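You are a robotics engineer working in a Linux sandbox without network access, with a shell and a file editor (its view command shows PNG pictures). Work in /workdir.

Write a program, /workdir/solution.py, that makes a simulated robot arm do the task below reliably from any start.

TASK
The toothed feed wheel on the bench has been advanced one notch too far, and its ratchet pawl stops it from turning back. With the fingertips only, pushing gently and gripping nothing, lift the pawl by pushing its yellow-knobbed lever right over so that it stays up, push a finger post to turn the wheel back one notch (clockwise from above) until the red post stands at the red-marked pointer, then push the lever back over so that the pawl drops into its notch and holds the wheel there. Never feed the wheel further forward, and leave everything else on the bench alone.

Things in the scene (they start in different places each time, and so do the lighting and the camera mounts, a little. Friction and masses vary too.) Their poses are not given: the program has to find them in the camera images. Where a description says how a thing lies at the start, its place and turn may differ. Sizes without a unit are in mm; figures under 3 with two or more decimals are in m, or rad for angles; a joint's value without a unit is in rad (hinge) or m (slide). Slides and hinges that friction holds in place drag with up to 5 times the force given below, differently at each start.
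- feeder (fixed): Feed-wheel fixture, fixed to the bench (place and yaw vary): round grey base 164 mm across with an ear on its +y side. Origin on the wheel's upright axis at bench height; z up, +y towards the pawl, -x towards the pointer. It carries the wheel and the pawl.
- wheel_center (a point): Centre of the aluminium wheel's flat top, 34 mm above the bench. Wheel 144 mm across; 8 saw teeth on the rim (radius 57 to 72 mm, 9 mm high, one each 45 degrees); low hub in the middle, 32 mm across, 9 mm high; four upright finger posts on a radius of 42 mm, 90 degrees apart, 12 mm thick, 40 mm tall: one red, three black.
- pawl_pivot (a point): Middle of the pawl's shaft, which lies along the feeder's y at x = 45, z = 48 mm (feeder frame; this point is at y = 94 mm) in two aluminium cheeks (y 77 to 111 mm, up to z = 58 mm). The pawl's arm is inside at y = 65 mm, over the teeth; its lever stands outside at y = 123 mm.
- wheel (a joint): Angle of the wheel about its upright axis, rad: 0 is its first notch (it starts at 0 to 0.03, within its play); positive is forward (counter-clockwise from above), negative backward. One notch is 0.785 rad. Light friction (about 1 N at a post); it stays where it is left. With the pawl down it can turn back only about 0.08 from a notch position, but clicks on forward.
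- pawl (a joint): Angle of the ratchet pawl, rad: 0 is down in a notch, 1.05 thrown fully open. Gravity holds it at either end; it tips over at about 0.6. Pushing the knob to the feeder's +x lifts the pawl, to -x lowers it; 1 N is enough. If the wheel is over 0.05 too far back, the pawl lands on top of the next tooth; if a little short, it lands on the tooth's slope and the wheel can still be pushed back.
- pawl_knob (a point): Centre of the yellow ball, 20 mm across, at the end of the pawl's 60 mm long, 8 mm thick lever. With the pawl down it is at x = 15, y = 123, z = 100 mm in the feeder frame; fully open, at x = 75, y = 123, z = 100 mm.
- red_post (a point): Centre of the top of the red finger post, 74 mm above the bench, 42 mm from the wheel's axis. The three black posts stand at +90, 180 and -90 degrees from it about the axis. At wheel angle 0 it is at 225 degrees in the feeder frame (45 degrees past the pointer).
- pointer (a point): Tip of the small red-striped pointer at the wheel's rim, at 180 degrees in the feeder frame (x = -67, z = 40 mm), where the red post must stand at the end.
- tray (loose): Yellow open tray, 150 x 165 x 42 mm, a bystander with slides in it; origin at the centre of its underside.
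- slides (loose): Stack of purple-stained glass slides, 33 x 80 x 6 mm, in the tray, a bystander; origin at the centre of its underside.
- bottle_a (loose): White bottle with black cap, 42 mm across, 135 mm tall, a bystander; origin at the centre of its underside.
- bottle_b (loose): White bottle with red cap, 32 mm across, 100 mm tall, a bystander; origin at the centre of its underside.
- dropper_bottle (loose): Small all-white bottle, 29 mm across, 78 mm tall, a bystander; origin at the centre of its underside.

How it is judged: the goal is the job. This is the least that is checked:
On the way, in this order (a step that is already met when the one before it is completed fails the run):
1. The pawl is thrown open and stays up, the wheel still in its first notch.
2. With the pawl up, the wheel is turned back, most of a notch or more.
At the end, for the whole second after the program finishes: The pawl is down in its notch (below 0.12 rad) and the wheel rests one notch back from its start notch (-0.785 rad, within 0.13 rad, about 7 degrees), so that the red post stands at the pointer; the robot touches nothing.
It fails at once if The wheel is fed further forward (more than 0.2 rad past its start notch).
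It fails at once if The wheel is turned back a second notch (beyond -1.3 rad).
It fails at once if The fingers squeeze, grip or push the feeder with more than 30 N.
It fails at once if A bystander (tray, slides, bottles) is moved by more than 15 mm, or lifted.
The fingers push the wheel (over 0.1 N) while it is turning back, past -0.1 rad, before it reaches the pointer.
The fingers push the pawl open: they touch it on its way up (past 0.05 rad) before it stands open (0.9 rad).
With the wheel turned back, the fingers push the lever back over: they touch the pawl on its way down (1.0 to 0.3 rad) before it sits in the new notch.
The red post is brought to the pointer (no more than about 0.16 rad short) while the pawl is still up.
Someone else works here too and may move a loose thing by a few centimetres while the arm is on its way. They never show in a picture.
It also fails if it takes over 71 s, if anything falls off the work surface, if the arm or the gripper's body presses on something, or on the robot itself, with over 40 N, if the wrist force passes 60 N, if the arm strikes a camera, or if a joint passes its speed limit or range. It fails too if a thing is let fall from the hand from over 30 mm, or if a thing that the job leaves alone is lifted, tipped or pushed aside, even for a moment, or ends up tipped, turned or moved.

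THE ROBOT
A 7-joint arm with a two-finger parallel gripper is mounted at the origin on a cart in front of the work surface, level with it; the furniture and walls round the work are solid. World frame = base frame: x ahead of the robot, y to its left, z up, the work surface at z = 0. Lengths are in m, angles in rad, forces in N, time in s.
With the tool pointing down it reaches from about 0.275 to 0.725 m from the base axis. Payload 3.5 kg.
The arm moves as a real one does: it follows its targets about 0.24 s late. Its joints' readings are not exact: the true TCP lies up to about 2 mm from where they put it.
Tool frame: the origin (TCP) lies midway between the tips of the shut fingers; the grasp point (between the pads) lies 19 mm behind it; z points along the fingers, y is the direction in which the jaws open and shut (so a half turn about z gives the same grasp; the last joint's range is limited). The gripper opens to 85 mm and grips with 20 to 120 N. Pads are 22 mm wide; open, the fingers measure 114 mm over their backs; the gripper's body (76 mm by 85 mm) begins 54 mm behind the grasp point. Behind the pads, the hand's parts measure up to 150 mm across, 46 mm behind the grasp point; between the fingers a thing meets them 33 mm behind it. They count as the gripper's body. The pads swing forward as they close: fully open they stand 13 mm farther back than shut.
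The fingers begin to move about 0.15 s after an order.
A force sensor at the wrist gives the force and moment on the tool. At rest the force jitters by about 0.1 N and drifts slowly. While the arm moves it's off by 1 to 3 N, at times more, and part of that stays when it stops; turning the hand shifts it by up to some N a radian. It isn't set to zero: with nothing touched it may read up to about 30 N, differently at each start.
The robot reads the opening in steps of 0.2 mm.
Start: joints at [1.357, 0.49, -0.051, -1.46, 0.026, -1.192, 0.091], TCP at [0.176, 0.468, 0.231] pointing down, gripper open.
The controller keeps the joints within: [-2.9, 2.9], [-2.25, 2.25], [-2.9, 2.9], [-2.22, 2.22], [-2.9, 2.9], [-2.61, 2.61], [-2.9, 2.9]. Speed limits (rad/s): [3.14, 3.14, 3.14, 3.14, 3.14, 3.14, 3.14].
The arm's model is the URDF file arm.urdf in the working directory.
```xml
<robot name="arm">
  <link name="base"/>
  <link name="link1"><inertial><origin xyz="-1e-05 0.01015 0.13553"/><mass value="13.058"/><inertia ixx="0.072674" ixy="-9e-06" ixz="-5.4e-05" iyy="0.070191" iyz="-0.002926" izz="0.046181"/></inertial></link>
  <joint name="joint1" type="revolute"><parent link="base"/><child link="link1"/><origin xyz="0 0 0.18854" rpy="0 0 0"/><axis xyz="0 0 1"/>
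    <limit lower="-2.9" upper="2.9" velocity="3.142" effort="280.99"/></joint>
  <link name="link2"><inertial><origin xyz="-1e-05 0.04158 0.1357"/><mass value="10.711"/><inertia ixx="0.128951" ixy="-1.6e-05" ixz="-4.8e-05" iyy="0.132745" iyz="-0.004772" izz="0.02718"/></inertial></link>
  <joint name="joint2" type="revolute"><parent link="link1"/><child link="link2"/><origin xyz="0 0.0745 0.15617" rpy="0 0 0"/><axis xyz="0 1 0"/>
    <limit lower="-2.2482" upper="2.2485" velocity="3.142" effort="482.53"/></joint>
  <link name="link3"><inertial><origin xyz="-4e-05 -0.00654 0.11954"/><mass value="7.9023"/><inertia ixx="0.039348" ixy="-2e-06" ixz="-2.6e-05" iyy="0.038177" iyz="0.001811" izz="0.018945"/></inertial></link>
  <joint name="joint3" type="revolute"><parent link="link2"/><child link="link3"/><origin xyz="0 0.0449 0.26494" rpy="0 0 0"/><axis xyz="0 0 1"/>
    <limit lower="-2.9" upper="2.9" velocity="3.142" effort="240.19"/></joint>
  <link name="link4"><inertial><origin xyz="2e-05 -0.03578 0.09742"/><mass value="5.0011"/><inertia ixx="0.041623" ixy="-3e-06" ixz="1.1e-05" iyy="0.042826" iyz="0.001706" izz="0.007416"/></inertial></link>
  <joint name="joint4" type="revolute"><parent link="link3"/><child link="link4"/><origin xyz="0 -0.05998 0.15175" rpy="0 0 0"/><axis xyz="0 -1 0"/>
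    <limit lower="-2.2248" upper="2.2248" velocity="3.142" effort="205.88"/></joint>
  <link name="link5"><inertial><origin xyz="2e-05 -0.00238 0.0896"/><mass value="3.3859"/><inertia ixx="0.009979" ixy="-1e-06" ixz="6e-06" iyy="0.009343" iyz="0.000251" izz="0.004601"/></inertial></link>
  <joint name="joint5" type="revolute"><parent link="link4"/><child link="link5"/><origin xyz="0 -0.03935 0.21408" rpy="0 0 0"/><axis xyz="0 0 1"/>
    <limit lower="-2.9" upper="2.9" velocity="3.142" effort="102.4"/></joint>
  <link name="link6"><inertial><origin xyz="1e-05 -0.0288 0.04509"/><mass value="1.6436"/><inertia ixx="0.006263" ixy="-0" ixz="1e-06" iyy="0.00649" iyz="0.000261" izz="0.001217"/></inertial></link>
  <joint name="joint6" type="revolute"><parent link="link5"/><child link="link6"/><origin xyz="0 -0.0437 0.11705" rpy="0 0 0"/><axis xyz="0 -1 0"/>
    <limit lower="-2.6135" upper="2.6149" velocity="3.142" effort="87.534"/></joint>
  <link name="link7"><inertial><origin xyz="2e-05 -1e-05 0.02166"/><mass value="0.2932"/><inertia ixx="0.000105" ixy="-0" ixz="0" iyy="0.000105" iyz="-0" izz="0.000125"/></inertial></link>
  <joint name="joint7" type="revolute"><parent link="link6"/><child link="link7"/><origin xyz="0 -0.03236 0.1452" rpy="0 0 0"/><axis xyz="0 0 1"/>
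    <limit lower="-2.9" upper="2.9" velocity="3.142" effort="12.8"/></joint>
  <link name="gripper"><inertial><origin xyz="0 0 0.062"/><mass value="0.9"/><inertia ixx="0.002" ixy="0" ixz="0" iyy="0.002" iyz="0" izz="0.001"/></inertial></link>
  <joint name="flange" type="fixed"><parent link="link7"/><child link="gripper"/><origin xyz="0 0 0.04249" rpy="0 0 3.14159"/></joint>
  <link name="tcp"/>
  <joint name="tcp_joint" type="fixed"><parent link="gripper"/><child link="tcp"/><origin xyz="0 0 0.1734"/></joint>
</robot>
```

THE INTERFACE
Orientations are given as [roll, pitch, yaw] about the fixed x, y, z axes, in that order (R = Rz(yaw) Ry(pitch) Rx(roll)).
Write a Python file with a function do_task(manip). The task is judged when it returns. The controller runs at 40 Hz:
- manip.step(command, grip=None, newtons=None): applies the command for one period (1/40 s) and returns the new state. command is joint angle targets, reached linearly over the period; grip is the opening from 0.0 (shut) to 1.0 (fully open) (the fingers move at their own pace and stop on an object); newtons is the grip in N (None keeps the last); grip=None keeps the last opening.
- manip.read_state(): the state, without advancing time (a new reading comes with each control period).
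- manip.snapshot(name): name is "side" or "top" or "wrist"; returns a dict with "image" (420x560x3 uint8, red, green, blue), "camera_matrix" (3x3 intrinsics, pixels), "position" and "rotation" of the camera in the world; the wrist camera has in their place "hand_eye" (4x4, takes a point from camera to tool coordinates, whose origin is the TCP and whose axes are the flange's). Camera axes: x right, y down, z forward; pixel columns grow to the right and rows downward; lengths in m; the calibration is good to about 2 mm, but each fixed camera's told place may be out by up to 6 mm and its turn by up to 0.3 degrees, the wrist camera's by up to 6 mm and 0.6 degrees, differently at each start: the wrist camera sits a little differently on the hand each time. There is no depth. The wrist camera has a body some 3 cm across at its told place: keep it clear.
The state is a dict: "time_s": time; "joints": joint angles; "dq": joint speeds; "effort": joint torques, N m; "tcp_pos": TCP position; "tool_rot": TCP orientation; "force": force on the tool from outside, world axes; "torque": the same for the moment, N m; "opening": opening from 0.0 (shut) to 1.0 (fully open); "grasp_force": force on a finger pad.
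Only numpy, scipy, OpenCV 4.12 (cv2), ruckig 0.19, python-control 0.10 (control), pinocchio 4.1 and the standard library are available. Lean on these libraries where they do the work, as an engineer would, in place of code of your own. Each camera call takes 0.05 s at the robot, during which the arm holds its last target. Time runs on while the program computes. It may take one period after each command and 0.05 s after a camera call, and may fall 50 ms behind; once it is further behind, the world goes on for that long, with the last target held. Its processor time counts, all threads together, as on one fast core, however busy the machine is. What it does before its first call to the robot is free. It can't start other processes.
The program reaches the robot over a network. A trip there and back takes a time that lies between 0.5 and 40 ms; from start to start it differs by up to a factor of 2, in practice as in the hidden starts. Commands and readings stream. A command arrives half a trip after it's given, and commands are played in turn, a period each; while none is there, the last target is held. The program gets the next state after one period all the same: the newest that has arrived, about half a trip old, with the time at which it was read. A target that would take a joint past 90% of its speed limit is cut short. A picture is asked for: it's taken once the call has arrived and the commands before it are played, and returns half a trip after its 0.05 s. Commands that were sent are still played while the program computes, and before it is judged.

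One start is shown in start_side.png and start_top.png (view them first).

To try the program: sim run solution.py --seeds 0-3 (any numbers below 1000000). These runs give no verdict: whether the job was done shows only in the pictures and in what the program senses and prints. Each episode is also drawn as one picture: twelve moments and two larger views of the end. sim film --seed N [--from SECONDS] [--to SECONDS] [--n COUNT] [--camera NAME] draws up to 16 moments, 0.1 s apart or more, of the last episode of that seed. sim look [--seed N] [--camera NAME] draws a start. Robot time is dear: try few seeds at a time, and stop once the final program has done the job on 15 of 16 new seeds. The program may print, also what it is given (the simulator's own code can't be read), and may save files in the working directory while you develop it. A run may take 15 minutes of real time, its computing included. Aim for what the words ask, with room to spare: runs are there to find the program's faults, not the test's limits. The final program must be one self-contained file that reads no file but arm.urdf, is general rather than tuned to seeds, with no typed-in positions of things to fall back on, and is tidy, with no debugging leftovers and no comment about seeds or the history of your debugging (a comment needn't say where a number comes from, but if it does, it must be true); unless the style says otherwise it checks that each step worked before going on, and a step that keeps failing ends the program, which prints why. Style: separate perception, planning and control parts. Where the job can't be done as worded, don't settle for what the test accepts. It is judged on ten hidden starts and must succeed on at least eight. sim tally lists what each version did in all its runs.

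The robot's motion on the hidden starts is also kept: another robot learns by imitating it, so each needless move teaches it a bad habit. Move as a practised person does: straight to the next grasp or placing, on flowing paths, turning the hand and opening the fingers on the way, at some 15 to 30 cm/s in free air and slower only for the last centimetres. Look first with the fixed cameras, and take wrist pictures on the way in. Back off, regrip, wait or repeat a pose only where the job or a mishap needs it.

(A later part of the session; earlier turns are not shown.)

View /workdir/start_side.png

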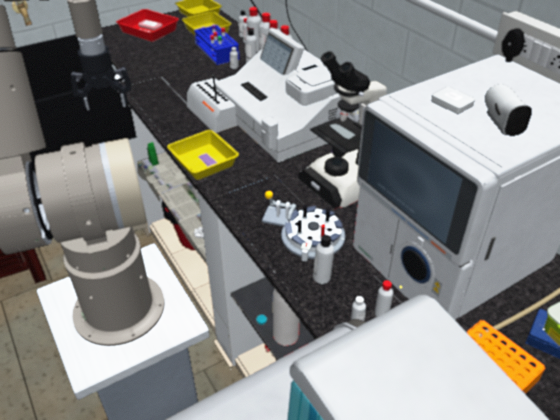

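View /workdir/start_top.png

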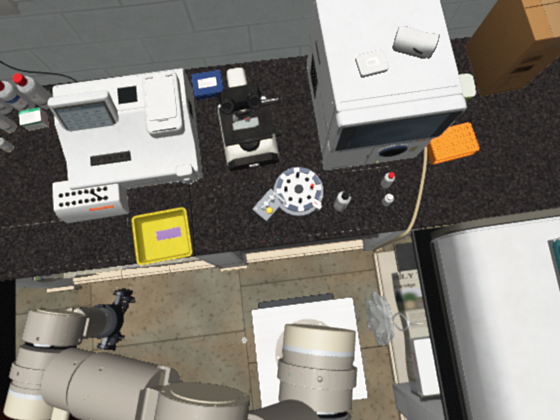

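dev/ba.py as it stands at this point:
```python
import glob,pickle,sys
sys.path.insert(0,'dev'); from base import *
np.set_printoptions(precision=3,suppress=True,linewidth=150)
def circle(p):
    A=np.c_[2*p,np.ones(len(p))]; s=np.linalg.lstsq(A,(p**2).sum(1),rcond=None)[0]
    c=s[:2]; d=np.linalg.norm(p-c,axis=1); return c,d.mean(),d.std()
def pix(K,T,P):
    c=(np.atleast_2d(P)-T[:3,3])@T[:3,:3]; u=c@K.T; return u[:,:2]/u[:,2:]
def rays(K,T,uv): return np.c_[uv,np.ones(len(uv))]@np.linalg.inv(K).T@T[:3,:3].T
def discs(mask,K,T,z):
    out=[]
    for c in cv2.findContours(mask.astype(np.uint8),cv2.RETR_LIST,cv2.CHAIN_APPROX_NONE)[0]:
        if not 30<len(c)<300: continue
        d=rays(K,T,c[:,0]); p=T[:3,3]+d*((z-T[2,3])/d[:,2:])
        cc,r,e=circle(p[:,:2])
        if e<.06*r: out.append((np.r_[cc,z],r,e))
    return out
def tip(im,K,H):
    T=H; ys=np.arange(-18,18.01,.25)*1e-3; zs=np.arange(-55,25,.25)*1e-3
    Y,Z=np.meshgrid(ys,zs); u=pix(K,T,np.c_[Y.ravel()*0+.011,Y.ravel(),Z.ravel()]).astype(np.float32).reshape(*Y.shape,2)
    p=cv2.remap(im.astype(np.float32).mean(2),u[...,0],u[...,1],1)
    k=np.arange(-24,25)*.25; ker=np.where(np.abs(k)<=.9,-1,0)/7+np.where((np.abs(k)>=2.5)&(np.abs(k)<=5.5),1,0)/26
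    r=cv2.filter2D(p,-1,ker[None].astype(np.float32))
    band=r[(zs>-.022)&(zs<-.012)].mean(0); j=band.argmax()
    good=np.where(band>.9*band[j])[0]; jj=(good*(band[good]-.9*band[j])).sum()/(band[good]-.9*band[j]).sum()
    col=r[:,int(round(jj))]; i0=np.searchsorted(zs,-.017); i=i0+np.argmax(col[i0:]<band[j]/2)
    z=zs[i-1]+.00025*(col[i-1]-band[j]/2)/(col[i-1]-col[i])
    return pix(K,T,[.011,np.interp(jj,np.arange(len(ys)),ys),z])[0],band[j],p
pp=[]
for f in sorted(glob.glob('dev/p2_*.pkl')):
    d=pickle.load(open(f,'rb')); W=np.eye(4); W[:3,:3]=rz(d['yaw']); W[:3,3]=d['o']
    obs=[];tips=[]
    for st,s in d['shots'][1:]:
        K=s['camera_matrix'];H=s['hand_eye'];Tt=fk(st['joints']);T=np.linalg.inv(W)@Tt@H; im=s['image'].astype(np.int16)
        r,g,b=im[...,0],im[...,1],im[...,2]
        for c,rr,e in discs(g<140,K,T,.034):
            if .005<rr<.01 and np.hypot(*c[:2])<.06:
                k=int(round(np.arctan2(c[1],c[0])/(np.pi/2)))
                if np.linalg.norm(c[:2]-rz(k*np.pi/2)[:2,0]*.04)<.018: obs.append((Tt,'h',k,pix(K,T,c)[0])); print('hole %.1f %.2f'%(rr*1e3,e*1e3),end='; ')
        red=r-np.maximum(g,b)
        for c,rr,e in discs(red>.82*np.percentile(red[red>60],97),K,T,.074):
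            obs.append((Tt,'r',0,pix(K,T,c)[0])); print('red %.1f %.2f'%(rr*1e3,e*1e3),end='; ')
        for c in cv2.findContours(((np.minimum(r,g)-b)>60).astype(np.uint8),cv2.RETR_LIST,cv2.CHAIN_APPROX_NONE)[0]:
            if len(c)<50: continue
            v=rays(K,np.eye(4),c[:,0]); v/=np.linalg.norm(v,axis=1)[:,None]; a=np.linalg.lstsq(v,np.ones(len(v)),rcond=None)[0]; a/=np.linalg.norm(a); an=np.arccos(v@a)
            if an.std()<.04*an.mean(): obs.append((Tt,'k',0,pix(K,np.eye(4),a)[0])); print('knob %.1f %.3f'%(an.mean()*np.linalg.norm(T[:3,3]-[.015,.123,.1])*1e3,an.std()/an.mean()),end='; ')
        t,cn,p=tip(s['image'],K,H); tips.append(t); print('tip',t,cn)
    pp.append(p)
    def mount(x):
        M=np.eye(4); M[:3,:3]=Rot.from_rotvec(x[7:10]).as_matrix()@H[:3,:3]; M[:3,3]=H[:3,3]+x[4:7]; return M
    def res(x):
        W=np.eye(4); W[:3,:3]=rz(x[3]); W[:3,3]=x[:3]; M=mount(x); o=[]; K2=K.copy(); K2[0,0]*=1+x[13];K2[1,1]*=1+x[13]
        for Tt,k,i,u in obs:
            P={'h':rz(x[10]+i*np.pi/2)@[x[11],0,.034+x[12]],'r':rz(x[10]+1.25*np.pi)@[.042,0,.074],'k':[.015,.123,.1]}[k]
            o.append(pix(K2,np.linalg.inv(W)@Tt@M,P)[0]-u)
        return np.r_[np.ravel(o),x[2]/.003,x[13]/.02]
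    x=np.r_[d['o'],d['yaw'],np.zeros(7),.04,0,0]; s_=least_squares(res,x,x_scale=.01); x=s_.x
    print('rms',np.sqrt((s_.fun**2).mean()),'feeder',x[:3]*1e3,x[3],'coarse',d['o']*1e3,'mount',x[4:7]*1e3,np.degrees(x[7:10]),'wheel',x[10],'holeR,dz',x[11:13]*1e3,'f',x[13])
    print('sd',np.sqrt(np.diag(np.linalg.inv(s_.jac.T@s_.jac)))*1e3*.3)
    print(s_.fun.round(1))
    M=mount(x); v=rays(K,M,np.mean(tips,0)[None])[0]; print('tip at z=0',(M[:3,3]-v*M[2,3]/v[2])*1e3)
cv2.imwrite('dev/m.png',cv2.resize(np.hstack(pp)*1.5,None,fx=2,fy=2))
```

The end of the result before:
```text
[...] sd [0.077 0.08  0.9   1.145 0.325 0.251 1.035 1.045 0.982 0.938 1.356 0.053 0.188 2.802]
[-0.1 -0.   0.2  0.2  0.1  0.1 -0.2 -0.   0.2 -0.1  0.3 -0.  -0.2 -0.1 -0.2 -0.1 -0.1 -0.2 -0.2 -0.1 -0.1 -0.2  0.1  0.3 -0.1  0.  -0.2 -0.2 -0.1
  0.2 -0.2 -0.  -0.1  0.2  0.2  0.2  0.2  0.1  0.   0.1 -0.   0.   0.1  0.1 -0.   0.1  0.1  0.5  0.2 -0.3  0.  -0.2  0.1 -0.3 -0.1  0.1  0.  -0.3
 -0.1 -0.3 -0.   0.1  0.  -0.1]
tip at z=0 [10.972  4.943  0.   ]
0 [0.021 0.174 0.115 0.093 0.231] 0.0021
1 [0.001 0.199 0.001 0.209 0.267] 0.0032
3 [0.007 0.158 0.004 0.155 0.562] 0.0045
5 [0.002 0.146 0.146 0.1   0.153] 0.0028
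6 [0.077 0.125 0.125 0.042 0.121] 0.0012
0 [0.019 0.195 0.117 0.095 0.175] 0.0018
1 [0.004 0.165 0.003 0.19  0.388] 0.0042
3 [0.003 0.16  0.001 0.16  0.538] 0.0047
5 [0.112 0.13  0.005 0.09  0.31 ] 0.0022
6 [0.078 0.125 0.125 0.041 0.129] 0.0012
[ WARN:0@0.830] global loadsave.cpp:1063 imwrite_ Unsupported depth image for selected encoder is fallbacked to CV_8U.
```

```bash
cd /workdir; cat > solution.py <<'E'
"""Turn a ratcheted feed wheel back by one notch, pushing with the shut fingertips.

Perception  finds the feeder with the fixed cameras, then refines its pose and reads the
            wheel and pawl angles from wrist pictures taken on the way.
Planning    lays out each push as a smooth, timed path in the feeder's frame.
Control     streams these paths to the arm and watches the wrist force.
Task        runs the three pushes and checks each of them.

Lengths are in m and angles in rad. A hand pose is (x, y, z, yaw), fingers pointing down.
"""
import os
from collections import deque, namedtuple

import cv2
import numpy as np
import pinocchio as pin
import ruckig
from scipy.interpolate import BSpline, CubicHermiteSpline
from scipy.optimize import least_squares

cv2.setNumThreads(0)


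class Failure(Exception):
    """A step cannot be completed; the message says why."""


# ---------------------------------------------------------------------------------------
# Geometry of the feeder (in its own frame) and of the fingertips
# ---------------------------------------------------------------------------------------

NOTCH = np.pi / 4
WHEEL_START = 0.015                 # middle of the wheel's play in a notch
WHEEL_GOAL = WHEEL_START - NOTCH
WHEEL_TOP, HUB_TOP, POST_TOP = 0.034, 0.043, 0.074
POST_CIRCLE, POST_RADIUS = 0.042, 0.006
RED_POST = np.radians(225)          # bearings of two of the posts at wheel angle 0
NEAR_POST = np.radians(135)
RED_FACE_RADIUS = 0.0052
HOLE_RADIUS, HOLE_Z = 0.0078, 0.035  # four dark discs lie between the posts
LEVER_PIVOT = np.array([0.045, 0.123, 0.048])
LEVER_LENGTH, KNOB_RADIUS = 0.060, 0.010
PAWL_OPEN = 1.05
PAD_HALF_WIDTH = 0.011              # shut fingertips, along the tool's x
PAD_HALF_DEPTH = 0.008              # and along its y


def unit(bearing):
    return np.array([np.cos(bearing), np.sin(bearing), 0.0])


def rot_z(angle):
    c, s = np.cos(angle), np.sin(angle)
    return np.array([[c, -s, 0.0], [s, c, 0.0], [0.0, 0.0, 1.0]])


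def wrap(angle):
    return (angle + np.pi) % (2 * np.pi) - np.pi


def transform(rotation, position):
    matrix = np.eye(4)
    matrix[:3, :3], matrix[:3, 3] = rotation, position
    return matrix


def on_wheel(bearing, height):
    return POST_CIRCLE * unit(bearing) + [0.0, 0.0, height]


def hole_centres(wheel):
    return np.array([on_wheel(wheel + k * np.pi / 2, HOLE_Z) for k in range(4)])


def knob_centre(pawl):
    lean = pawl - PAWL_OPEN / 2
    return LEVER_PIVOT + LEVER_LENGTH * np.array([np.sin(lean), 0.0, np.cos(lean)])


# ---------------------------------------------------------------------------------------
# Perception
# ---------------------------------------------------------------------------------------

class Camera:
    """A pinhole camera with its pose (4x4) in some frame."""

    def __init__(self, matrix, pose):
        self.matrix, self.rotation, self.position = matrix, pose[:3, :3], pose[:3, 3]

    def project(self, points):
        pixels = (points - self.position) @ self.rotation @ self.matrix.T
        return pixels[..., :2] / pixels[..., 2:]

    def rays(self, pixels):
        pixels = np.atleast_2d(pixels)
        rays = np.c_[pixels, np.ones(len(pixels))] @ np.linalg.inv(self.matrix).T @ self.rotation.T
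        return rays / np.linalg.norm(rays, axis=1, keepdims=True)

    def at_height(self, pixels, height):
        rays = self.rays(pixels)
        return self.position + rays * (height - self.position[2]) / rays[:, 2:]


def colour_planes(image):
    """Greyness, redness and a mask of what is yellow."""
    red, green, blue = cv2.split(image)
    grey = cv2.min(cv2.min(red, green), blue)
    redness = cv2.subtract(red, cv2.max(green, blue))
    yellow = cv2.inRange(cv2.cvtColor(image, cv2.COLOR_RGB2HSV), (20, 110, 80), (35, 255, 255))
    return grey, redness, yellow


def sample(plane, pixels):
    pixels = pixels.astype(np.float32)
    return cv2.remap(plane, pixels[..., 0], pixels[..., 1], cv2.INTER_LINEAR).astype(float)


def outlines(mask):
    contours, _ = cv2.findContours(mask.astype(np.uint8), cv2.RETR_LIST, cv2.CHAIN_APPROX_NONE)
    return [c[:, 0] for c in contours if 24 < len(c) < 300]


def feeder_in_fixed_view(shot):
    """Best (score, feeder pose) in a fixed camera's picture, or None.

    Each small yellow blob is tried as the knob, and the feeder is swung about it until
    the bright wheel, the dark hub and the red post fall into place.
    """
    camera = Camera(shot["camera_matrix"],
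                    transform(pin.rpy.rpyToMatrix(np.array(shot["rotation"])), shot["position"]))
    grey, redness, yellow = colour_planes(shot["image"])
    ring = np.array([unit(a) for a in np.arange(16) * np.pi / 8])
    knob = knob_centre(0.0)
    pattern = np.vstack([0.026 * ring + [0, 0, WHEEL_TOP], 0.010 * ring + [0, 0, HUB_TOP],
                         on_wheel(RED_POST + WHEEL_START, POST_TOP - POST_RADIUS)]) - knob
    yaws = np.arange(-np.pi, np.pi, 0.015)
    swung = np.array([pattern @ rot_z(yaw).T for yaw in yaws])

    best = None
    _, _, stats, centres = cv2.connectedComponentsWithStats(yellow)
    for area, centre in zip(stats[1:, cv2.CC_STAT_AREA], centres[1:]):
        spot = camera.at_height(centre, knob[2])[0]
        radius = camera.matrix[0, 0] * KNOB_RADIUS / np.linalg.norm(spot - camera.position)
        if not 0.4 < area / (np.pi * radius ** 2) < 2.5:
            continue
        pixels = camera.project(spot + swung)
        shades = sample(grey, pixels)
        contrast = np.percentile(shades[:, :16], 35, axis=1) - shades[:, 16:32].mean(axis=1)
        red = sample(redness, pixels[:, 32:])[:, 0]
        score = np.where((contrast > 30) & (red > 25), contrast + 0.5 * red, 0.0)
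        i = score.argmax()
        if score[i] > (best[0] if best else 0.0):
            best = score[i], np.r_[spot - rot_z(yaws[i]) @ knob, yaws[i]]
    return best


def locate_feeder(shots):
    """The feeder's pose (x, y, z, yaw) to about a centimetre, or None."""
    found = [f for f in map(feeder_in_fixed_view, shots) if f]
    if not found:
        return None
    best = max(found, key=lambda f: f[0])[1]
    offsets = [np.r_[pose[:3] - best[:3], wrap(pose[3] - best[3])] for _, pose in found]
    return best + np.mean([d for d in offsets if np.linalg.norm(d[:3]) < 0.03], axis=0)


def find_discs(mask, camera, height, radius):
    """Centres of the blobs that are whole, level discs of this radius at this height."""
    centres = []
    for outline in outlines(mask):
        points = camera.at_height(outline, height)[:, :2]
        fit = np.linalg.lstsq(np.c_[2 * points, np.ones(len(points))], (points ** 2).sum(axis=1))[0]
        radii = np.linalg.norm(points - fit[:2], axis=1)
        if abs(radii.mean() / radius - 1) < 0.2 and radii.std() < 0.055 * radius:
            centres.append([fit[0], fit[1], height])
    return np.reshape(centres, (-1, 3))


def find_balls(mask, camera):
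    """Centres of the blobs that are whole balls, ranged as if they were the knob."""
    centres = []
    for outline in outlines(mask):
        rays = camera.rays(outline)
        axis = np.linalg.lstsq(rays, np.ones(len(rays)))[0]
        axis /= np.linalg.norm(axis)
        angles = np.arccos(np.minimum(rays @ axis, 1.0))
        if angles.std() < 0.04 * angles.mean():
            half_pixel = 0.5 / camera.matrix[0, 0]
            centres.append(camera.position + axis * KNOB_RADIUS / np.sin(angles.mean() + half_pixel))
    return np.reshape(centres, (-1, 3))


def find_fingertip(grey, camera):
    """Pixel where the seam between the shut pads ends, or None (camera in the tool frame).

    Seen from the camera, the pads are two light stripes between dark flanks.
    """
    cell = 0.00025
    ys, zs = np.arange(-0.024, 0.024, cell), np.arange(-0.045, 0.025, cell)
    face = np.stack(np.broadcast_arrays(PAD_HALF_WIDTH, ys[None], zs[:, None]), axis=-1)
    patch = sample(grey, camera.project(face))

    def strip(image, y, width):
        return np.roll(cv2.blur(image, (round(width / cell) | 1, 1)), -round(y / cell), axis=1)

    along = cv2.blur(patch, (1, round(0.012 / cell) | 1))
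    light = np.minimum(strip(along, -0.004, 0.003), strip(along, 0.004, 0.003))
    dark = np.maximum.reduce([strip(along, y, 0.002) for y in (-0.0095, 0.0, 0.0095)])
    score = np.where(np.abs(ys) < 0.012, light - dark, 0.0)
    row, column = np.unravel_index(score.argmax(), score.shape)
    if score[row, column] < 20:
        return None

    ridge = (strip(patch, -0.004, 0.003) + strip(patch, 0.004, 0.003)) / 2 - strip(patch, 0.0, 0.002)
    near = slice(column - 8, column + 9)
    across = ridge[max(row - 20, 0):row + 20, near].mean(axis=0)
    y = np.average(ys[near], weights=np.maximum(across - across.max() / 2, 0.0))
    profile = ridge[row:, round((y - ys[0]) / cell)]
    end = np.argmax(profile < across.max() / 2)
    if end == 0:
        return None
    return camera.project(np.array([PAD_HALF_WIDTH, y, zs[row + end] - cell / 2]))


Reading = namedtuple("Reading", "wheel pawl")      # None for an angle that was not seen


class FeederTracker:
    """Iterated Kalman filter on the wrist pictures.

    It estimates the feeder's pose, its two joints and the error of the camera's mount.
    The fingertip is a landmark too, which ties what is seen to where the fingers are.
    """

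    POSE, SHIFT, TURN, WHEEL, PAWL, DELAY = slice(0, 4), slice(4, 7), slice(7, 10), 10, 11, 12
    START_SIGMA = np.r_[0.007, 0.007, 0.0012, 0.03, [0.0035] * 3, [0.006] * 3, 0.01, 0.01, 0.0]
    DRIFT_SIGMA = np.r_[[0.0003] * 3, 0.001, [0.0] * 9]     # from one picture to the next
    DELAY_SIGMA = 0.008                                     # of a picture's time, s
    PIXEL_SIGMA = 0.6
    FINGERTIP = np.array([PAD_HALF_WIDTH, 0.0, 0.0])

    def __init__(self, pose):
        self.state = np.r_[pose, np.zeros(6), WHEEL_START, 0.0, 0.0]
        self.covariance = np.diag(self.START_SIGMA ** 2)

    @property
    def pose(self):
        return self.state[self.POSE].copy()

    def forget(self, index, sigma=1.0):
        """Drop what is known of one value, as when a joint has been pushed."""
        self.covariance[index, :] = self.covariance[:, index] = 0.0
        self.covariance[index, index] = sigma ** 2

    def update(self, shot, tool, twist):
        """Take in a wrist picture, given the tool's pose and its twist (tool frame)."""
        self.covariance += np.diag(self.DRIFT_SIGMA ** 2)
        self.state[self.DELAY] = 0.0
        self.forget(self.DELAY, self.DELAY_SIGMA)

        def cameras(x):
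            """The camera in the tool's frame and in the feeder's."""
            told = shot["hand_eye"]
            mount = transform(pin.exp3(x[self.TURN]) @ told[:3, :3], told[:3, 3] + x[self.SHIFT])
            turn = rot_z(-x[3])
            moved = tool @ pin.exp6(twist * x[self.DELAY]).homogeneous
            return (Camera(shot["camera_matrix"], mount),
                    Camera(shot["camera_matrix"], transform(turn, -turn @ x[:3]) @ moved @ mount))

        grey, redness, yellow = colour_planes(shot["image"])
        tip = find_fingertip(grey, cameras(self.state)[0])
        if tip is not None:
            self._correct(lambda x: cameras(x)[0].project(self.FINGERTIP) - tip)

        camera = cameras(self.state)[1]
        on_wheel_seen, holes = self._match_wheel(grey, redness, camera)
        knob = self._match_knob(yellow, camera)
        seen = {**on_wheel_seen, **knob}
        if not seen:
            return Reading(None, None)
        rows, pixels = list(seen), camera.project(np.array(list(seen.values())))
        if not self._correct(lambda x: cameras(x)[1].project(self._landmarks(x)[rows]) - pixels):
            return Reading(None, None)
        return Reading(self.state[self.WHEEL] if holes >= 2 else None,
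                       self.state[self.PAWL] if knob else None)

    def _landmarks(self, x):
        """Rows 0 to 3: the holes; 4: the red post's top; 5: the knob."""
        return np.vstack([hole_centres(x[self.WHEEL]), on_wheel(RED_POST + x[self.WHEEL], POST_TOP),
                          knob_centre(x[self.PAWL])])

    def _gate(self):
        """How far from its expected place a landmark may be found."""
        return 0.005 + 2 * np.sqrt(self.covariance[0, 0])

    def _guesses(self, index, low, high):
        """The values of a joint worth trying: its whole range if it has been pushed."""
        if self.covariance[index, index] < 0.1:
            return self.state[index:index + 1].copy()
        return np.linspace(low, high, 40)

    def _match_wheel(self, grey, redness, camera):
        """The wheel's landmarks found, by row, and how many of them are holes."""
        top = np.array([[r * unit(a) + [0, 0, WHEEL_TOP] for a in range(6)] for r in (0.025, 0.05)])
        white = np.percentile(sample(grey, camera.project(top)), 85)
        holes = find_discs(grey < 0.6 * white, camera, HOLE_Z, HOLE_RADIUS)
        if len(holes) == 0:
            return {}, 0
        gate = self._gate()
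        guesses = self._guesses(self.WHEEL, -1.3, 0.2)
        gaps = np.array([np.linalg.norm(hole_centres(w)[:, None] - holes, axis=2) for w in guesses])
        best = np.minimum(gaps.min(axis=2), gate).sum(axis=1).argmin()
        found = {k: holes[gap.argmin()] for k, gap in enumerate(gaps[best]) if gap.min() < gate}
        count = len(found)
        if count < 2:
            return {}, 0
        self.state[self.WHEEL] = guesses[best]

        red = redness[redness > 60]
        if red.size:
            expected = on_wheel(RED_POST + guesses[best], POST_TOP)
            for face in find_discs(redness > 0.8 * np.percentile(red, 97), camera, POST_TOP,
                                   RED_FACE_RADIUS):
                if np.linalg.norm(face - expected) < gate:
                    found[4] = face
        return found, count

    def _match_knob(self, yellow, camera):
        """The knob, by row, if found. Its range from the camera counts less than its bearing."""
        guesses = self._guesses(self.PAWL, 0.0, PAWL_OPEN)
        places = np.array([knob_centre(pawl) for pawl in guesses])
        for ball in find_balls(yellow, camera):
            ray = (ball - camera.position) / np.linalg.norm(ball - camera.position)
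            offsets = places - ball
            gaps = np.linalg.norm(offsets - 0.8 * np.outer(offsets @ ray, ray), axis=1)
            if gaps.min() < self._gate():
                self.state[self.PAWL] = guesses[gaps.argmin()]
                return {5: ball}
        return {}

    def _correct(self, pixel_errors):
        """Fit the state to a measurement; refuse one that contradicts what is known."""
        root = np.linalg.cholesky(self.covariance)

        def residuals(step):
            return np.r_[pixel_errors(self.state + root @ step).ravel() / self.PIXEL_SIGMA, step]

        fit = least_squares(residuals, np.zeros(len(self.state)), method="lm", ftol=1e-3)
        if 2 * fit.cost > 60:
            return False
        self.state = self.state + root @ fit.x
        self.covariance = root @ np.linalg.solve(fit.jac.T @ fit.jac, root.T)
        return True


# ---------------------------------------------------------------------------------------
# Planning (all in the feeder's frame)
# ---------------------------------------------------------------------------------------

FREE_SPEED, NEAR_SPEED, LEVER_SPEED, WHEEL_SPEED = 0.28, 0.17, 0.075, 0.045
ACCELERATION = 0.7
YAW_ARM = 0.08          # a turn of the hand counts as path length at this radius
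CLEAR_Z = 0.130         # the fingertips pass over all of the feeder
LEVER_Z = 0.093         # they meet the knob's side and miss the lever below it
POST_Z = 0.062          # they overlap a post and miss the hub and the pointer

Waypoint = namedtuple("Waypoint", "pose speed mark")
Stroke = namedtuple("Stroke", "push leave")     # waypoints to and through a push, and out of it


def via(position, yaw=0.0, speed=NEAR_SPEED, mark=None):
    return Waypoint(np.r_[position, yaw], speed, mark)


def at_height(position, height):
    return np.r_[position[:2], height]


class Path:
    """A B-spline that starts at a pose, rounds off the waypoints and stops on the last."""

    def __init__(self, start, waypoints):
        points = np.array([start] + [w.pose for w in waypoints])
        degree = min(3, len(points) - 1)
        knots = np.r_[np.zeros(degree), np.linspace(0, 1, len(points) - degree + 1), np.ones(degree)]
        nearest = np.convolve(knots[1:-1], np.ones(degree) / degree, "valid")   # to each point
        u = np.linspace(0, 1, 400)
        self.poses = BSpline(knots, points, degree)(u)

        steps = np.diff(self.poses * [1, 1, 1, YAW_ARM], axis=0)
        lengths = np.maximum(np.linalg.norm(steps, axis=1), 1e-9)
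        bends = np.linalg.norm(np.diff(steps / lengths[:, None], axis=0), axis=1) / lengths[1:]
        limits = np.interp(u[1:-1], nearest[1:], [w.speed for w in waypoints])
        squared = np.r_[0.0, np.minimum(limits ** 2, ACCELERATION / np.maximum(bends, 1e-6)), 0.0]
        gain = 2 * ACCELERATION * np.r_[0.0, np.cumsum(lengths)]
        speeding_up = np.minimum.accumulate(squared - gain) + gain
        slowing_down = np.minimum.accumulate((squared + gain)[::-1])[::-1] - gain
        speeds = np.sqrt(np.maximum(np.minimum(speeding_up, slowing_down), 1e-12))

        self.times = np.r_[0.0, np.cumsum(2 * lengths / (speeds[1:] + speeds[:-1]))]
        self.duration = self.times[-1]
        self.marks = {w.mark: np.interp(at, u, self.times)
                      for w, at in zip(waypoints, nearest[1:]) if w.mark}

    def pose(self, time):
        return np.array([np.interp(time, self.times, column) for column in self.poses.T])


def plan_arrival(start):
    """From afar to above the lever, where the wrist camera gets its first view."""
    above = knob_centre(0.0) + [-0.030, 0.0, 0.075]
    along = [(0.45, 0.5, 0.1), (0.8, 1.0, 0.55)]    # share of the way, the turn and the descent
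    return [via(start[:3] + (above - start[:3]) * [way, way, descent], start[3] * (1 - turn), FREE_SPEED)
            for way, turn, descent in along] + [via(above, mark="first view")]


def plan_lever_push(pawl_from, pawl_to):
    """Come down beside the knob and carry it well past its tipping point."""
    sense = np.sign(pawl_to - pawl_from)
    ahead = np.array([sense, 0.0, 0.0])
    touch, end = (at_height(knob_centre(pawl), LEVER_Z) - (KNOB_RADIUS + PAD_HALF_WIDTH) * ahead
                  for pawl in (pawl_from, pawl_to))
    behind = touch - 0.016 * ahead
    push = [via(at_height(behind, CLEAR_Z + 0.008)),
            via(at_height(behind, LEVER_Z + 0.020), speed=0.11, mark="last view"),
            via(behind, speed=LEVER_SPEED), via(touch, speed=LEVER_SPEED),
            via((touch + end) / 2, speed=LEVER_SPEED), via(end, speed=LEVER_SPEED)]
    leave = [via(at_height(end - 0.008 * ahead, LEVER_Z + 0.012)),
             via(at_height(end - 0.014 * ahead, CLEAR_Z))]
    return Stroke(push, leave)


def plan_lift():
    return plan_lever_push(0.0, 0.88)


def plan_drop():
    """The push ends early enough not to force a pawl that lands on a tooth."""
    stroke = plan_lever_push(PAWL_OPEN, 0.28)
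    over_knob = via(at_height(knob_centre(PAWL_OPEN), CLEAR_Z + 0.012) + [-0.03, -0.025, 0.0],
                    speed=FREE_SPEED)
    return Stroke([over_knob] + stroke.push, stroke.leave)


def plan_wheel_push(wheel_from, wheel_to):
    """Come down behind a post and follow it round its circle.

    Backwards, the pads' edges push the post nearest the lever, and the hand turns half
    as fast as the wheel so as to end square to the post's travel. To undo an overshoot,
    the back of a finger pushes the red post, from the same free side of the wheel.
    """
    def contact(wheel):
        """Fingertip position, hand yaw and direction of the push."""
        if wheel_to < wheel_from:
            post, yaw = NEAR_POST, (wheel - WHEEL_GOAL) / 2
            ahead, reach = unit(yaw), PAD_HALF_WIDTH
        else:
            post, yaw = RED_POST, 0.0
            ahead, reach = unit(-np.pi / 2), PAD_HALF_DEPTH
        return on_wheel(post + wheel, POST_Z) - (POST_RADIUS + reach) * ahead, yaw, ahead

    arc = [contact(wheel) for wheel in np.linspace(wheel_from, wheel_to, 7)]
    touch, yaw, ahead = arc[0]
    behind = touch - 0.010 * ahead
    push = [via(at_height(behind, POST_TOP + 0.040), yaw, mark="view"),
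            via(at_height(behind, POST_TOP + 0.006), yaw, 0.10),
            via(behind, yaw, 0.06)]
    push += [via(position, yaw, WHEEL_SPEED) for position, yaw, _ in arc]
    end, yaw, ahead = arc[-1]
    leave = [via(at_height(end - 0.006 * ahead, POST_Z + 0.004), yaw),
             via(at_height(end - 0.008 * ahead, POST_TOP + 0.020), yaw),
             via(at_height(end - 0.004 * ahead, CLEAR_Z), yaw, FREE_SPEED)]
    return Stroke(push, leave)


def plan_overview():
    """To where the wrist camera sees both the wheel and the knob."""
    return [via(knob_centre(0.0) + [0.0, -0.020, 0.060])]


def plan_rise(pose):
    return [via(at_height(pose, CLEAR_Z), pose[3])] if pose[2] < CLEAR_Z - 0.01 else []


# ---------------------------------------------------------------------------------------
# Control
# ---------------------------------------------------------------------------------------

class Kinematics:
    def __init__(self):
        beside = os.path.join(os.path.dirname(globals().get("__file__", "")), "arm.urdf")
        self.model = pin.buildModelFromUrdf(beside if os.path.exists(beside) else "arm.urdf")
        self.data = self.model.createData()
        self.tcp = self.model.getFrameId("tcp")

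    def forward(self, joints):
        """The tool's pose and its Jacobian in the tool frame."""
        jacobian = pin.computeFrameJacobian(self.model, self.data, joints, self.tcp, pin.LOCAL)
        pin.framesForwardKinematics(self.model, self.data, joints)
        return self.data.oMf[self.tcp].copy(), jacobian

    def inverse(self, target, joints):
        for _ in range(10):
            pose, jacobian = self.forward(joints)
            error = pin.log6(pose.actInv(target)).vector
            if np.abs(error).max() < 1e-5:
                if np.all(np.abs(joints) < self.model.upperPositionLimit - 0.03):
                    return joints
                break
            joints = joints + np.linalg.lstsq(jacobian, error)[0]
        raise Failure("the feeder is out of the arm's reach")


class Arm:
    """Plays paths given in the feeder's frame, easing in each new estimate of that frame."""

    PERIOD = 1 / 40
    EXPOSURE_AGE = 0.05         # of a picture, against the first reading after it, s
    FORCE_LIMIT = 18.0
    DOWN = np.diag([1.0, -1.0, -1.0])

    def __init__(self, manip, kinematics, frame):
        self.manip, self.kinematics = manip, kinematics
        self.state = manip.read_state()
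        self.joints = np.array(self.state["joints"])
        self.trail = deque([self.joints], maxlen=8)
        self.rest_force = np.array(self.state["force"])

        self.easing = ruckig.Ruckig(4, self.PERIOD)
        self.frame, self.frame_next = ruckig.InputParameter(4), ruckig.OutputParameter(4)
        self.frame.current_position = self.frame.target_position = list(frame)
        self.frame.max_velocity = [0.06, 0.06, 0.06, 0.4]
        self.frame.max_acceleration = [0.4, 0.4, 0.4, 3.0]
        self.frame.max_jerk = [6.0, 6.0, 6.0, 40.0]

        tool = kinematics.forward(self.joints)[0]
        yaw = self.state["tool_rot"][2]
        self.pose = np.r_[rot_z(-frame[3]) @ (tool.translation - frame[:3]), wrap(yaw - frame[3])]
        self.tilt = pin.log3(tool.rotation @ (rot_z(yaw) @ self.DOWN).T)
        self.path, self.clock = None, 0.0

    def set_frame(self, frame):
        self.frame.target_position = list(frame)

    def start(self, waypoints):
        self.path, self.clock = Path(self.pose, waypoints), 0.0

    def run(self, mark=None):
        """Play the path up to a mark, or to its end."""
        until = self.path.marks[mark] if mark else self.path.duration
        while self.clock < until:
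            self._advance(1.0)

    def brake(self):
        for pace in np.linspace(1.0, 0.0, 10):
            self._advance(pace)

    def settle(self, tolerance):
        """Let the lagging arm catch up with its target."""
        for _ in range(40):
            target = self._advance(0.0)
            if np.linalg.norm(self.state["tcp_pos"] - target) < tolerance:
                return

    def photograph(self):
        """A wrist picture, with the tool's pose and twist at the time it was taken."""
        before = self.state
        shot = self.manip.snapshot("wrist")
        self._advance(1.0)
        both = (before, self.state)
        motion = CubicHermiteSpline([s["time_s"] for s in both], [s["joints"] for s in both],
                                    [s["dq"] for s in both])
        taken = self.state["time_s"] - self.PERIOD - self.EXPOSURE_AGE
        tool, jacobian = self.kinematics.forward(motion(taken))
        return shot, tool.homogeneous, jacobian @ motion(taken, 1)

    def _advance(self, pace):
        """Send one period's command; returns the TCP's target in the world."""
        self.clock += pace * self.PERIOD
        self.pose = self.path.pose(self.clock)
        self.tilt *= 0.9
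        self.easing.update(self.frame, self.frame_next)
        self.frame_next.pass_to_input(self.frame)
        *origin, yaw = self.frame.current_position
        position = origin + rot_z(yaw) @ self.pose[:3]
        rotation = pin.exp3(self.tilt) @ rot_z(yaw + self.pose[3]) @ self.DOWN
        self.joints = self.kinematics.inverse(pin.SE3(rotation, position), self.joints)
        self.state = self.manip.step(self.joints, grip=0.0, newtons=20)
        self._watch_force()
        return position

    def _watch_force(self):
        """Follow the sensor's drift in free air; on a hard contact, back out and give up."""
        self.trail.append(np.array(self.state["joints"]))
        load = self.state["force"] - self.rest_force
        if np.linalg.norm(load) > self.FORCE_LIMIT:
            for share in np.minimum(np.arange(1, 25) / 4, 1.0):
                self.manip.step(self.joints + share * (self.trail[0] - self.joints))
            raise Failure(f"the hand met something that resists with {np.linalg.norm(load):.0f} N")
        if self.pose[2] > CLEAR_Z - 0.02:
            self.rest_force += 0.05 * load


# ---------------------------------------------------------------------------------------
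# Task
# ---------------------------------------------------------------------------------------

class Job:
    TRIES = 3
    WHEEL_TOLERANCE = 0.035     # about the goal, so that the pawl finds its notch
    PAWL_UP, PAWL_TIPS, PAWL_DOWN = 0.93, 0.6, 0.08

    def __init__(self, manip):
        kinematics = Kinematics()
        for _ in range(self.TRIES):
            pose = locate_feeder([manip.snapshot(name) for name in ("top", "side")])
            if pose is not None:
                break
        else:
            raise Failure("the fixed cameras do not show the feeder")
        self.tracker = FeederTracker(pose)
        self.arm = Arm(manip, kinematics, pose)
        self.way_out = []       # waypoints that take the fingers clear of the last push

    def run(self):
        self.approach()
        self.lift_pawl()
        self.turn_wheel()
        return self.drop_pawl()

    def approach(self):
        """Head for the lifting push, sharpening the feeder's pose on the way in."""
        self.head_for(plan_lift(), plan_arrival(self.arm.pose))
        readings = []
        for mark in ("first view", "last view"):
            self.arm.run(mark)
            readings.append(self.look())
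        if not any(None not in reading for reading in readings):
            self.interrupt()
            self.overview()
            self.head_for(plan_lift())

    def lift_pawl(self):
        """Finish the lifting push, and check it on the way to the wheel."""
        for attempt in range(self.TRIES):
            if attempt:
                self.head_for(plan_lift())
            self.arm.run()
            self.tracker.forget(FeederTracker.PAWL)
            self.head_for(plan_wheel_push(WHEEL_START, WHEEL_GOAL))
            self.arm.run("view")
            pawl = self.look().pawl
            if pawl is not None and pawl > self.PAWL_UP:
                return
            self.interrupt()
            seen = self.overview()
            if seen.pawl > self.PAWL_UP:
                self.head_for(plan_wheel_push(seen.wheel, WHEEL_GOAL))
                return
        raise Failure("the pawl does not stay up")

    def turn_wheel(self):
        """Finish the push on the wheel, and correct it until the red post is at the pointer."""
        aim = WHEEL_GOAL
        for attempt in range(self.TRIES + 1):
            self.arm.run()
            self.arm.settle(0.0006)
            self.tracker.forget(FeederTracker.WHEEL)
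            wheel = self.look().wheel
            if wheel is None:
                wheel = self.overview().wheel
            error = wheel - WHEEL_GOAL
            if abs(error) < self.WHEEL_TOLERANCE:
                return
            if attempt < self.TRIES:
                aim = WHEEL_GOAL
                self.head_for(plan_wheel_push(wheel, aim))
        raise Failure(f"the wheel stays {error:+.2f} rad from its notch")

    def drop_pawl(self):
        """Push the lever back over, and check the result from clear of the feeder."""
        self.head_for(plan_drop())
        for _ in range(self.TRIES):
            self.arm.run()
            self.tracker.forget(FeederTracker.PAWL)
            self.tracker.forget(FeederTracker.WHEEL)
            seen = self.overview()
            if seen.pawl < self.PAWL_DOWN and abs(seen.wheel - WHEEL_GOAL) < 0.09:
                return seen
            if seen.pawl > self.PAWL_TIPS:
                self.head_for(plan_drop())
            else:
                self.head_for(plan_wheel_push(seen.wheel, WHEEL_GOAL))
        raise Failure(f"the pawl does not sit in its notch (pawl {seen.pawl:.2f}, wheel {seen.wheel:.2f})")

    def head_for(self, stroke, lead_in=()):
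        self.arm.start([*self.way_out, *lead_in, *stroke.push])
        self.way_out = stroke.leave

    def interrupt(self):
        self.arm.brake()
        self.way_out = plan_rise(self.arm.pose)

    def look(self):
        reading = self.tracker.update(*self.arm.photograph())
        self.arm.set_frame(self.tracker.pose)
        return reading

    def overview(self):
        """Move clear and read both of the feeder's joints."""
        self.head_for(Stroke(plan_overview(), []))
        self.arm.run()
        for _ in range(self.TRIES):
            self.arm.settle(0.003)
            reading = self.look()
            if None not in reading:
                return reading
        raise Failure("the wrist camera cannot make out the wheel and the knob")


def do_task(manip):
    try:
        seen = Job(manip).run()
    except Failure as failure:
        print(f"Stopped: {failure}.")
    else:
        print(f"Done: the pawl is down ({seen.pawl:.2f} rad), the wheel at {seen.wheel:.3f} rad.")
E
cat > dev/offline.py <<'E'
import glob,pickle,sys,time
sys.path.insert(0,'.'); from solution import *
np.set_printoptions(precision=3,suppress=True,linewidth=150)
kin=Kinematics()
for f in sorted(glob.glob('dev/p2_*.pkl')):
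    d=pickle.load(open(f,'rb')); t=time.process_time()
    print([feeder_in_fixed_view(d[n]) for n in ('top','side')],time.process_time()-t)
    tr=FeederTracker(locate_feeder([d['top'],d['side']]))
    for i,(st,s) in enumerate(d['shots'][1:]):
        if i in (2,4): tr.forget(10); tr.forget(11)
        tip=find_fingertip(colour_planes(s['image'])[0],Camera(s['camera_matrix'],s['hand_eye']))
        t=time.process_time(); r=tr.update(s,kin.forward(st['joints'])[0].homogeneous,np.zeros(6))
        print(tip,np.array(r,float),tr.state[:10]*1e3,round(time.process_time()-t,3))
for i in range(1,7):
    print('side',i,feeder_in_fixed_view({**d['side'],'image':cv2.imread(f'pics/look_{i}.png')[...,::-1].copy()}))
for i in range(8,20):
    print('top',i,feeder_in_fixed_view({**d['top'],'image':cv2.imread(f'pics/look_{i}.png')[...,::-1].copy()}))
import matplotlib
E
OMP_NUM_THREADS=1 OPENBLAS_NUM_THREADS=1 python dev/offline.py
```

```text
[(np.float64(254.125), array([ 0.469, -0.025,  0.   ,  0.713])), (np.float64(200.4375), array([ 0.461, -0.024,  0.   ,  0.713]))] 0.020195707000000063
[302.03  278.781] [0.018   nan] [467.732 -19.509  -0.519 738.245   4.739  -3.045  -0.537  -1.601   0.484   1.845] 0.023
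[302.07  279.111] [0.02 0.  ] [468.664 -20.668  -0.391 739.648   4.884  -4.083   0.044  -6.191  -1.642  -3.441] 0.021
[301.988 278.451] [0.02  0.011] [468.237 -21.058  -0.157 737.621   4.634  -4.229   0.792  -8.78   -2.342  -1.279] 0.026
[302.039 278.781] [0.022 0.006] [466.495 -22.741  -3.009 735.51    3.105  -4.01    4.144  -9.812  -4.72   -1.018] 0.022
[301.986 278.451] [0.023 0.008] [466.984 -23.126  -3.718 736.273   2.653  -4.025   4.778 -10.975  -4.288  -0.535] 0.023
[302.032 278.781] [0.021 0.012] [466.961 -23.307  -3.676 736.476   2.694  -3.979   4.795 -10.878  -4.325  -0.423] 0.02
[(np.float64(231.6875), array([0.476, 0.071, 0.   , 1.163])), (np.float64(207.0625), array([ 0.481,  0.058, -0.   ,  1.148]))] 0.018246509999999994
[286.23  275.848] [0.016   nan] [ 481.026   69.297   -0.326 1166.187    3.268    3.      -0.161   -2.5      0.151    0.16 ] 0.021
[286.247 276.17 ] [ 0.011 -0.002] [ 481.406   68.529   -0.27  1174.666    3.78     2.684    0.228   -4.123   -3.261   -1.568] 0.02
[286.228 275.848] [0.009 0.002] [ 481.346   68.333   -0.182 1174.619    3.694    2.711    0.38    -4.652   -3.345   -0.731] 0.022
[286.17  274.573] [ 0.01  -0.002] [ 480.34    66.759   -2.383 1173.104    2.484    2.884    2.969   -4.121   -5.644   -0.819] 0.021
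[286.235 275.848] [ 0.011 -0.002] [ 480.738   66.49    -2.966 1173.809    2.168    2.844    3.583   -4.857   -5.569   -0.332] 0.021
[286.264 276.492] [0.01  0.003] [ 480.763   66.378   -3.132 1173.741    2.125    2.86     3.719   -4.832   -5.299   -0.258] 0.021
side 1 (np.float64(205.75), array([ 0.481,  0.058, -0.   ,  1.148]))
side 2 (np.float64(165.625), array([ 0.468, -0.101, -0.   ,  0.638]))
side 3 (np.float64(100.75), array([ 0.469,  0.014, -0.   ,  1.448]))
side 4 (np.float64(173.25), array([ 0.444,  0.029, -0.   ,  0.893]))
side 5 (np.float64(196.1875), array([ 0.473, -0.049, -0.   ,  0.698]))
side 6 (np.float64(117.5), array([ 0.491,  0.07 , -0.   ,  1.418]))
top 8 (np.float64(231.25), array([0.476, 0.071, 0.   , 1.163]))
top 9 (np.float64(218.6875), array([ 0.488, -0.047,  0.   ,  0.653]))
top 10 (np.float64(204.3125), array([0.464, 0.039, 0.   , 1.493]))
top 11 (np.float64(236.8125), array([0.433, 0.07 , 0.   , 0.968]))
top 12 (np.float64(161.1875), array([ 0.456, -0.004,  0.   ,  0.728]))
top 13 (np.float64(195.25), array([0.49 , 0.113, 0.   , 1.403]))
top 14 (np.float64(241.25), array([0.485, 0.146, 0.   , 1.313]))
top 15 (np.float64(181.625), array([0.457, 0.084, 0.   , 1.283]))
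top 16 (np.float64(165.875), array([ 0.484, -0.013,  0.   ,  1.328]))
top 17 (np.float64(163.1875), array([0.484, 0.068, 0.   , 1.388]))
top 18 (np.float64(215.5625), array([0.429, 0.112, 0.   , 0.893]))
top 19 (np.float64(151.0625), array([0.457, 0.026, 0.   , 0.698]))
```

```bash
cd /workdir; cat >> dev/ba.py <<'E'
E
python - <<'E'
s=open('dev/ba.py').read()
s=s.replace("np.mean(tips,0)","np.median(tips,0)")
s=s.replace("cv2.imwrite('dev/m.png'","""    im=d['shots'][3][1]['image']; _,_,p=tip(im,K,M); ys=np.arange(-18,18.01,.25); zs=np.arange(-55,25,.25)
    col=p[:,np.abs(np.abs(ys)-4.5)<1].mean(1); g=np.gradient(col); print('z edges',[(zs[i],round(g[i],1)) for i in range(1,len(g)-1) if abs(g[i])>3 and abs(g[i])>=abs(g[i-1]) and abs(g[i])>abs(g[i+1])])
    for z in (-6,-15,-30):
        g=np.gradient(p[np.abs(zs-z)<2].mean(0)); print('y edges',z,[(ys[i],round(g[i],1)) for i in range(1,len(g)-1) if abs(g[i])>5 and abs(g[i])>=abs(g[i-1]) and abs(g[i])>abs(g[i+1])])
cv2.imwrite('dev/m.png'""")
open('dev/ba2.py','w').write(s)
E
python dev/ba2.py 2>&1| sed 's/np.float..//g' | grep -E "rms|tip at|edges"
```

```text
rms 0.17879759608336035 feeder [466.87  -23.261  -0.002] 0.7349800674226126 coarse [470.442 -24.97    0.   ] mount [ 2.284 -4.581  1.77 ] [-0.803 -0.271 -0.104] wheel 0.022828008899939894 holeR,dz [41.855  1.759] f -0.0012607961389133533
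tip at z=0 [8.976 0.209 0.   ]
z edges [((-38.25), (25.5)), ((-37.0), (-19.4)), ((11.5), (4.3))]
y edges -6 [((-7.0), (18.6)), ((-1.75), (-21.3)), ((1.25), (20.3)), ((6.25), (35.1)), ((12.25), (-19.0)), ((14.75), (-22.6))]
y edges -15 [((-16.5), (-5.9)), ((-7.25), (19.2)), ((-1.75), (-24.0)), ((1.25), (22.0)), ((6.5), (-21.2))]
y edges -30 [((-13.75), (-37.6)), ((-7.25), (21.7)), ((-1.75), (-24.6)), ((1.25), (24.1)), ((6.5), (-22.7)), ((12.0), (8.7))]
rms 0.17068395771165104 feeder [480.597  66.325   0.001] 1.174852247628732 coarse [477.277  72.925   0.   ] mount [1.516 2.443 1.038] [-0.364 -0.259 -0.04 ] wheel 0.008535812052424721 holeR,dz [41.922  1.357] f -0.0023363290292161888
tip at z=0 [ 9.11 -0.06  0.  ]
z edges [((-38.0), (29.0)), ((-36.5), (-24.7)), ((-3.25), (-10.1)), ((6.5), (5.2)), ((7.75), (3.1)), ((14.0), (3.4))]
y edges -6 [((-6.75), (12.3)), ((-1.75), (-19.3)), ((1.25), (17.9)), ((6.5), (-14.6)), ((11.25), (45.0)), ((15.75), (-20.2))]
y edges -15 [((-7.0), (19.4)), ((-1.75), (-22.9)), ((1.25), (21.2)), ((6.5), (-19.8)), ((11.75), (9.6)), ((17.5), (-7.3))]
y edges -30 [((-13.5), (-12.0)), ((-7.0), (20.8)), ((-1.75), (-26.6)), ((1.25), (24.8)), ((6.5), (-21.9)), ((12.5), (8.3))]
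```

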